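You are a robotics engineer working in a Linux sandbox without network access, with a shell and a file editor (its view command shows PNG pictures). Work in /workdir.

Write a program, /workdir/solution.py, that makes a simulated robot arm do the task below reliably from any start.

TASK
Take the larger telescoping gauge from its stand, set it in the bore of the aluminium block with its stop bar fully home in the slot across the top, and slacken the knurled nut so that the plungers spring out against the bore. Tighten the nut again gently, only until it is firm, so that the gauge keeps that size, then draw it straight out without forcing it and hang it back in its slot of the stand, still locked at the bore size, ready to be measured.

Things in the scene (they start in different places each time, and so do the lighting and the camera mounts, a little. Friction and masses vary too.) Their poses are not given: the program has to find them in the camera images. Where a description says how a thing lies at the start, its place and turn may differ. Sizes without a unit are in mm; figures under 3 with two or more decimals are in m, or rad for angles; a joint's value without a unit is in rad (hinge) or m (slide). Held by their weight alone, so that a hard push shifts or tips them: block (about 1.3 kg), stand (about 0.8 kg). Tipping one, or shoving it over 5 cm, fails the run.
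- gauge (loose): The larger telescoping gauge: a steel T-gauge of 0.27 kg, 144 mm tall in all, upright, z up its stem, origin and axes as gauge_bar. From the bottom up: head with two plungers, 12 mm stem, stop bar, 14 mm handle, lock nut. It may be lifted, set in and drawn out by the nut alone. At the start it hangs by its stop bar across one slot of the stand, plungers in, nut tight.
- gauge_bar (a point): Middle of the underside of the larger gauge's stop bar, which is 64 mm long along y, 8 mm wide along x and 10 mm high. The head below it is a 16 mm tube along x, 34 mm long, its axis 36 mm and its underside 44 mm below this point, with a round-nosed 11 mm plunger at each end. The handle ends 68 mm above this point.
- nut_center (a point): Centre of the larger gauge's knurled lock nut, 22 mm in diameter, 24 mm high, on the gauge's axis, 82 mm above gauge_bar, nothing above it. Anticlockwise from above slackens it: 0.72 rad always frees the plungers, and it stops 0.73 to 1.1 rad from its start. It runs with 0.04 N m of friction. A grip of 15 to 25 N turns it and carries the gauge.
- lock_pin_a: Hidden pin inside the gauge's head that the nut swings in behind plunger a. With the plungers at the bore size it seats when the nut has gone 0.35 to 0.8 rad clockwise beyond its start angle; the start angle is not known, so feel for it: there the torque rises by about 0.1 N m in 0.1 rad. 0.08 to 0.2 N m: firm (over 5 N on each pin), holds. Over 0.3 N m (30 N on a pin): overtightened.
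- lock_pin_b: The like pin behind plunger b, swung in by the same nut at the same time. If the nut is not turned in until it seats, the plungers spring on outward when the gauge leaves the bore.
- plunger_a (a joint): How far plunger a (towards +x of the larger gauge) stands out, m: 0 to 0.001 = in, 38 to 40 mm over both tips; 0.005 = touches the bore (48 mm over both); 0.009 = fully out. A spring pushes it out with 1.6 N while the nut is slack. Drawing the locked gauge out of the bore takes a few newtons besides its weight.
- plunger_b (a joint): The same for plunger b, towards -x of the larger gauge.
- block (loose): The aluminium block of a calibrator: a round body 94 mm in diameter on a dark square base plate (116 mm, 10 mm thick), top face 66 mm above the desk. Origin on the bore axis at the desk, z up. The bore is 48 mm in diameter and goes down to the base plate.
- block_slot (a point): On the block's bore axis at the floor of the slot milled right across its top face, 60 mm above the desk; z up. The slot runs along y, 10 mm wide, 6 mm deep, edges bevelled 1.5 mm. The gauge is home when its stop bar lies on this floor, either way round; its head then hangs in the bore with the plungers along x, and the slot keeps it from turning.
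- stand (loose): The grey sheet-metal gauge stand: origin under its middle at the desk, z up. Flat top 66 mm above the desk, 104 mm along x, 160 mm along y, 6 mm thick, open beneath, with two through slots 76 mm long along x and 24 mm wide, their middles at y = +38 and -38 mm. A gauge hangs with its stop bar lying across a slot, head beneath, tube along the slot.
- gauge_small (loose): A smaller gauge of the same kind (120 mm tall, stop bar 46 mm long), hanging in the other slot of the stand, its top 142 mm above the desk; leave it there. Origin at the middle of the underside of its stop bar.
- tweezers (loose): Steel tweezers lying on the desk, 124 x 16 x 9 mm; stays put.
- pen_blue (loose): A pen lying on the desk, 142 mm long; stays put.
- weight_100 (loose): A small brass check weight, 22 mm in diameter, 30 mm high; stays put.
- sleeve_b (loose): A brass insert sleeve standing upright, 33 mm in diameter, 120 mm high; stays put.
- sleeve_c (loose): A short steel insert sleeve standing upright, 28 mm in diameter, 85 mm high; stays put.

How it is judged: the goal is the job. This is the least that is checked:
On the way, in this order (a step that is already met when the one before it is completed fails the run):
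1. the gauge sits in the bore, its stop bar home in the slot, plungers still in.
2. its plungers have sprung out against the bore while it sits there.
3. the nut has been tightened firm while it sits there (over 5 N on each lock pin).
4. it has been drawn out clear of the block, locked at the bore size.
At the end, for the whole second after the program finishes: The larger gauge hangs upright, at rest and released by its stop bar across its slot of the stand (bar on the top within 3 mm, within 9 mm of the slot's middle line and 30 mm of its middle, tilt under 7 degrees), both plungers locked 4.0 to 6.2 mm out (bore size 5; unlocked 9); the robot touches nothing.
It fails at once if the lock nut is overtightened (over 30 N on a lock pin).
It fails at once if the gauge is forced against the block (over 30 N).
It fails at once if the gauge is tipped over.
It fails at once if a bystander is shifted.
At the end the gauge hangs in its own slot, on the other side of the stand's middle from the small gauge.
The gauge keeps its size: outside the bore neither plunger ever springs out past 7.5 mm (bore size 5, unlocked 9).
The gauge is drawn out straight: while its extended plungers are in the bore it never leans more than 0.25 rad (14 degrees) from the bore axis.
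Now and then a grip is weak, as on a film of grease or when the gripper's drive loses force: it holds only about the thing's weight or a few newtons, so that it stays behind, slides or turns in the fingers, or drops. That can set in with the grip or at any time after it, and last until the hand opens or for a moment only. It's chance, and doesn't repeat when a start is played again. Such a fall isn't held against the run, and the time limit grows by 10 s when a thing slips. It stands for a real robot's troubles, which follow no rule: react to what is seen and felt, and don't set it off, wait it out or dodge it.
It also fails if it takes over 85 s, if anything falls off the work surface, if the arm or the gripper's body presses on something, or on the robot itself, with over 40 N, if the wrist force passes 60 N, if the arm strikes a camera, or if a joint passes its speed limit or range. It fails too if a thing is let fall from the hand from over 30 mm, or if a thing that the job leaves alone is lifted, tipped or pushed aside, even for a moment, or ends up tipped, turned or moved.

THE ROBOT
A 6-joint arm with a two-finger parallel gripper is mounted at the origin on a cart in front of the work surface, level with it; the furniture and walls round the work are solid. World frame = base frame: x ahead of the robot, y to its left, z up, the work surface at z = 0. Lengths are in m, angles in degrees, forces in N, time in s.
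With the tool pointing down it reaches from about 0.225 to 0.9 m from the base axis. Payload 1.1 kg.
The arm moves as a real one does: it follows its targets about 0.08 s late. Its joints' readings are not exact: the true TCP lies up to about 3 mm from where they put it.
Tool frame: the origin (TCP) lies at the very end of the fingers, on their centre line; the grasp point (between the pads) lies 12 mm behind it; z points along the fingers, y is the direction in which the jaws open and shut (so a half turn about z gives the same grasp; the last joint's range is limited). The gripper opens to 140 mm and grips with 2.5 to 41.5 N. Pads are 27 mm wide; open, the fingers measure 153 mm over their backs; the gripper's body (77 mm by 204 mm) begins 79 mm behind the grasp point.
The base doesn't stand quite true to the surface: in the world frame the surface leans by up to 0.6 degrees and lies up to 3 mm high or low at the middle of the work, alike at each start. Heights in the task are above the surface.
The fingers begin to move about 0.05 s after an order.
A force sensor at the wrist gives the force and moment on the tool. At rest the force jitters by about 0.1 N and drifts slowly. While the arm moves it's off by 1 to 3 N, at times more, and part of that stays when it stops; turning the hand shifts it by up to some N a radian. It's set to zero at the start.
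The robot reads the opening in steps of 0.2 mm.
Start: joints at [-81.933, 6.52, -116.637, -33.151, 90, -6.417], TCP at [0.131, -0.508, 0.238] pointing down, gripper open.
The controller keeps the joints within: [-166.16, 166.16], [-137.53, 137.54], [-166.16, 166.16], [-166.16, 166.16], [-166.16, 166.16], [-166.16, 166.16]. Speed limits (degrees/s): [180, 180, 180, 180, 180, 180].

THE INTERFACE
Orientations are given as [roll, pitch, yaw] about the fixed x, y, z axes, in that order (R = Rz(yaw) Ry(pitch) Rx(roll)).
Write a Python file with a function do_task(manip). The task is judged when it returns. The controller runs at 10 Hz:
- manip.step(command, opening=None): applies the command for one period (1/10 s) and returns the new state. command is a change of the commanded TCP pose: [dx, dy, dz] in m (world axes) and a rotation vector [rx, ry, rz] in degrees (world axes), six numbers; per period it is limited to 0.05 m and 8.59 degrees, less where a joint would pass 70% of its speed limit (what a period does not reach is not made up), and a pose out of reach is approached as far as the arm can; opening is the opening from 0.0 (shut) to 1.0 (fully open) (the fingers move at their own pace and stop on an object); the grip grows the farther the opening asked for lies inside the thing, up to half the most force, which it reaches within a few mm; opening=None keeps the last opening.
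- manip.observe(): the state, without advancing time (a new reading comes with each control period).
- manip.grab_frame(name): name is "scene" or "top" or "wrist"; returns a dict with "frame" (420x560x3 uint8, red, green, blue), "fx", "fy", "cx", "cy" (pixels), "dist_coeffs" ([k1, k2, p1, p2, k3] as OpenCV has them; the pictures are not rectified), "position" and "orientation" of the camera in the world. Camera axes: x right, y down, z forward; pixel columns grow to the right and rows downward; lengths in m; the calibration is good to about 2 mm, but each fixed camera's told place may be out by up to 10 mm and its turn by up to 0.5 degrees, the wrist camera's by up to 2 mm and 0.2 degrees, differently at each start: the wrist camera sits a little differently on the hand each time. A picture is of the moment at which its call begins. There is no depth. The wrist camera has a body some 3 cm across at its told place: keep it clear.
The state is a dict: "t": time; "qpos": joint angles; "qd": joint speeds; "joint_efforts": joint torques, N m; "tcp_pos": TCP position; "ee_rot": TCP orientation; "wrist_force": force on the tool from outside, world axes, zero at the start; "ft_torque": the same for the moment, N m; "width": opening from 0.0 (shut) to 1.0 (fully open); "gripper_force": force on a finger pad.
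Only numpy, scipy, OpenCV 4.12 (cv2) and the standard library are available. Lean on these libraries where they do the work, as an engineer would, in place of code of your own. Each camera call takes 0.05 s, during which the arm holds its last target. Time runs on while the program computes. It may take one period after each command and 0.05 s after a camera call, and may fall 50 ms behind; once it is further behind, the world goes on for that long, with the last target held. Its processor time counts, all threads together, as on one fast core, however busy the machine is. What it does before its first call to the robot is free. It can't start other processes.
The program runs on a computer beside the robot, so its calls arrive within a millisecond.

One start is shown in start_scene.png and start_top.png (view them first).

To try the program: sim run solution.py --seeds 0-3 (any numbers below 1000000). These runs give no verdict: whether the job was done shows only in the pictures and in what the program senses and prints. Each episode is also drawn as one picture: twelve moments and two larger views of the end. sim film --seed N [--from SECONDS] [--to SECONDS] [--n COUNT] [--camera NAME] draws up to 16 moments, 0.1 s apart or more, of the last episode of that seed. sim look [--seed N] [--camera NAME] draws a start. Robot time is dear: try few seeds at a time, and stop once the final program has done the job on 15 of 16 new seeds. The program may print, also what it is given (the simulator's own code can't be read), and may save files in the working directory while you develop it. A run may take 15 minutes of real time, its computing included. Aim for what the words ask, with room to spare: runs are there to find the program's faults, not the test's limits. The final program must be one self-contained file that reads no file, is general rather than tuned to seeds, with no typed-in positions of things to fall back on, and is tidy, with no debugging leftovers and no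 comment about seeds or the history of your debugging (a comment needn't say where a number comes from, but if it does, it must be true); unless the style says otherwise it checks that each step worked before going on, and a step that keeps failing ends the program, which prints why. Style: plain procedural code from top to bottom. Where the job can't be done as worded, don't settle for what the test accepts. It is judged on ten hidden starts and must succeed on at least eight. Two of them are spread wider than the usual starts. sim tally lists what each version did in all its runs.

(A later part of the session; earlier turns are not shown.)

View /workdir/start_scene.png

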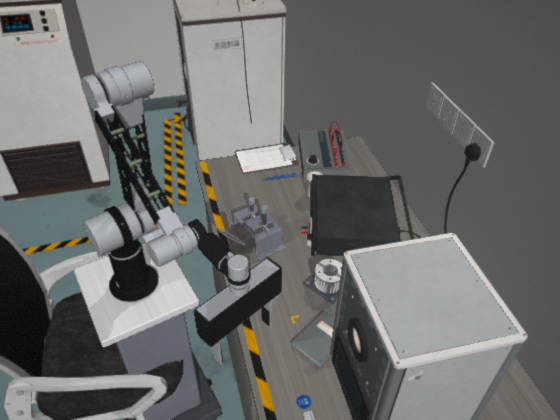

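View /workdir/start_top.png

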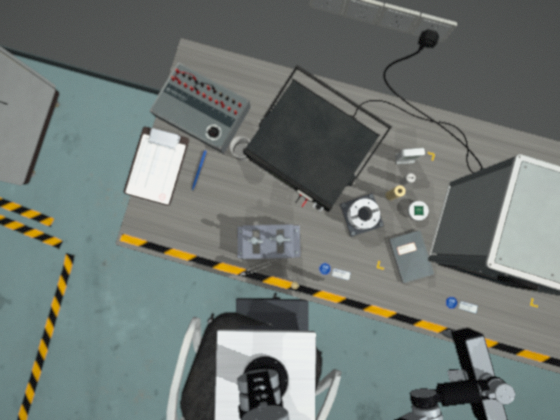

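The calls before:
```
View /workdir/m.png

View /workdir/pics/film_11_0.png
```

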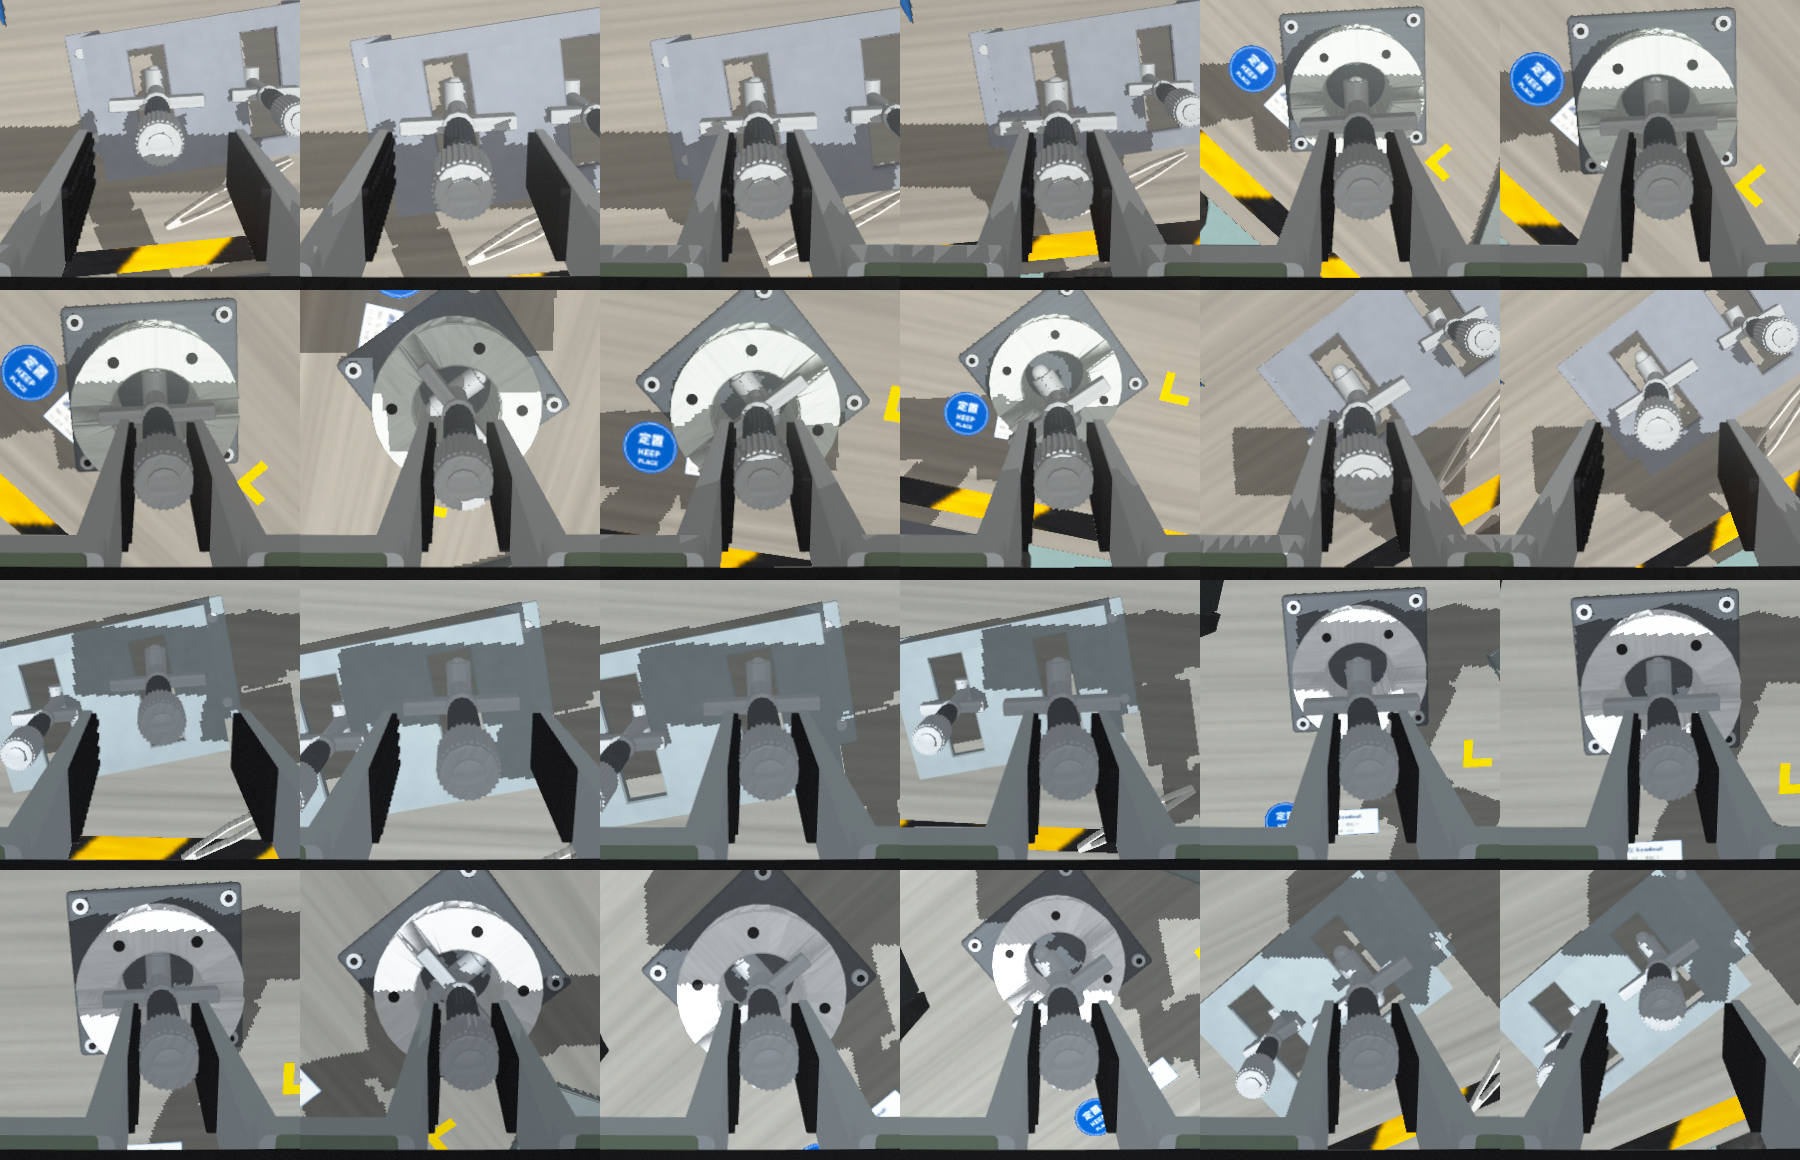

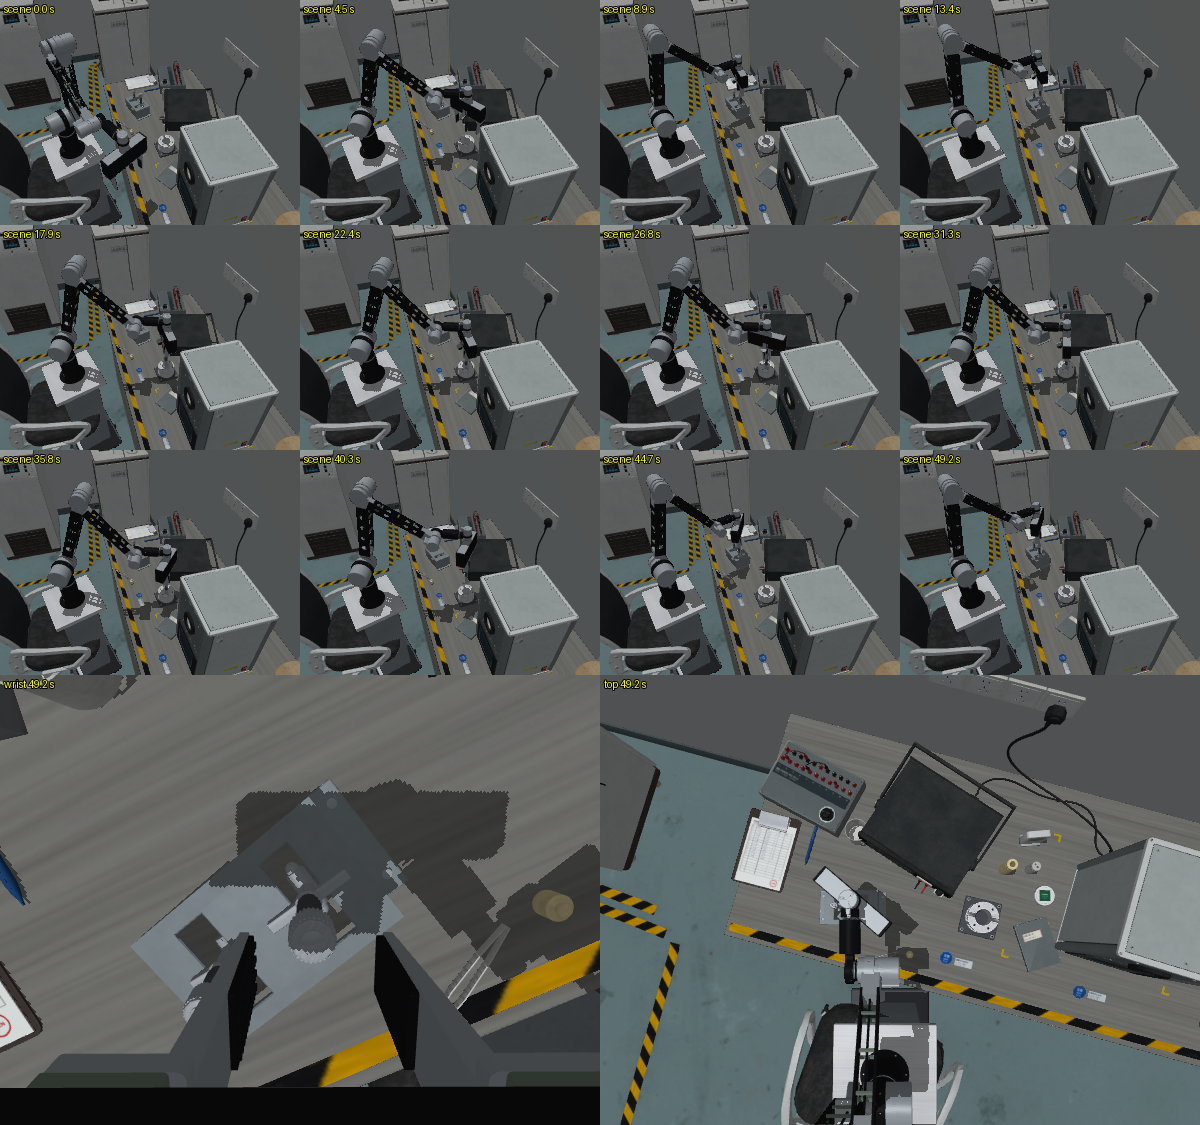

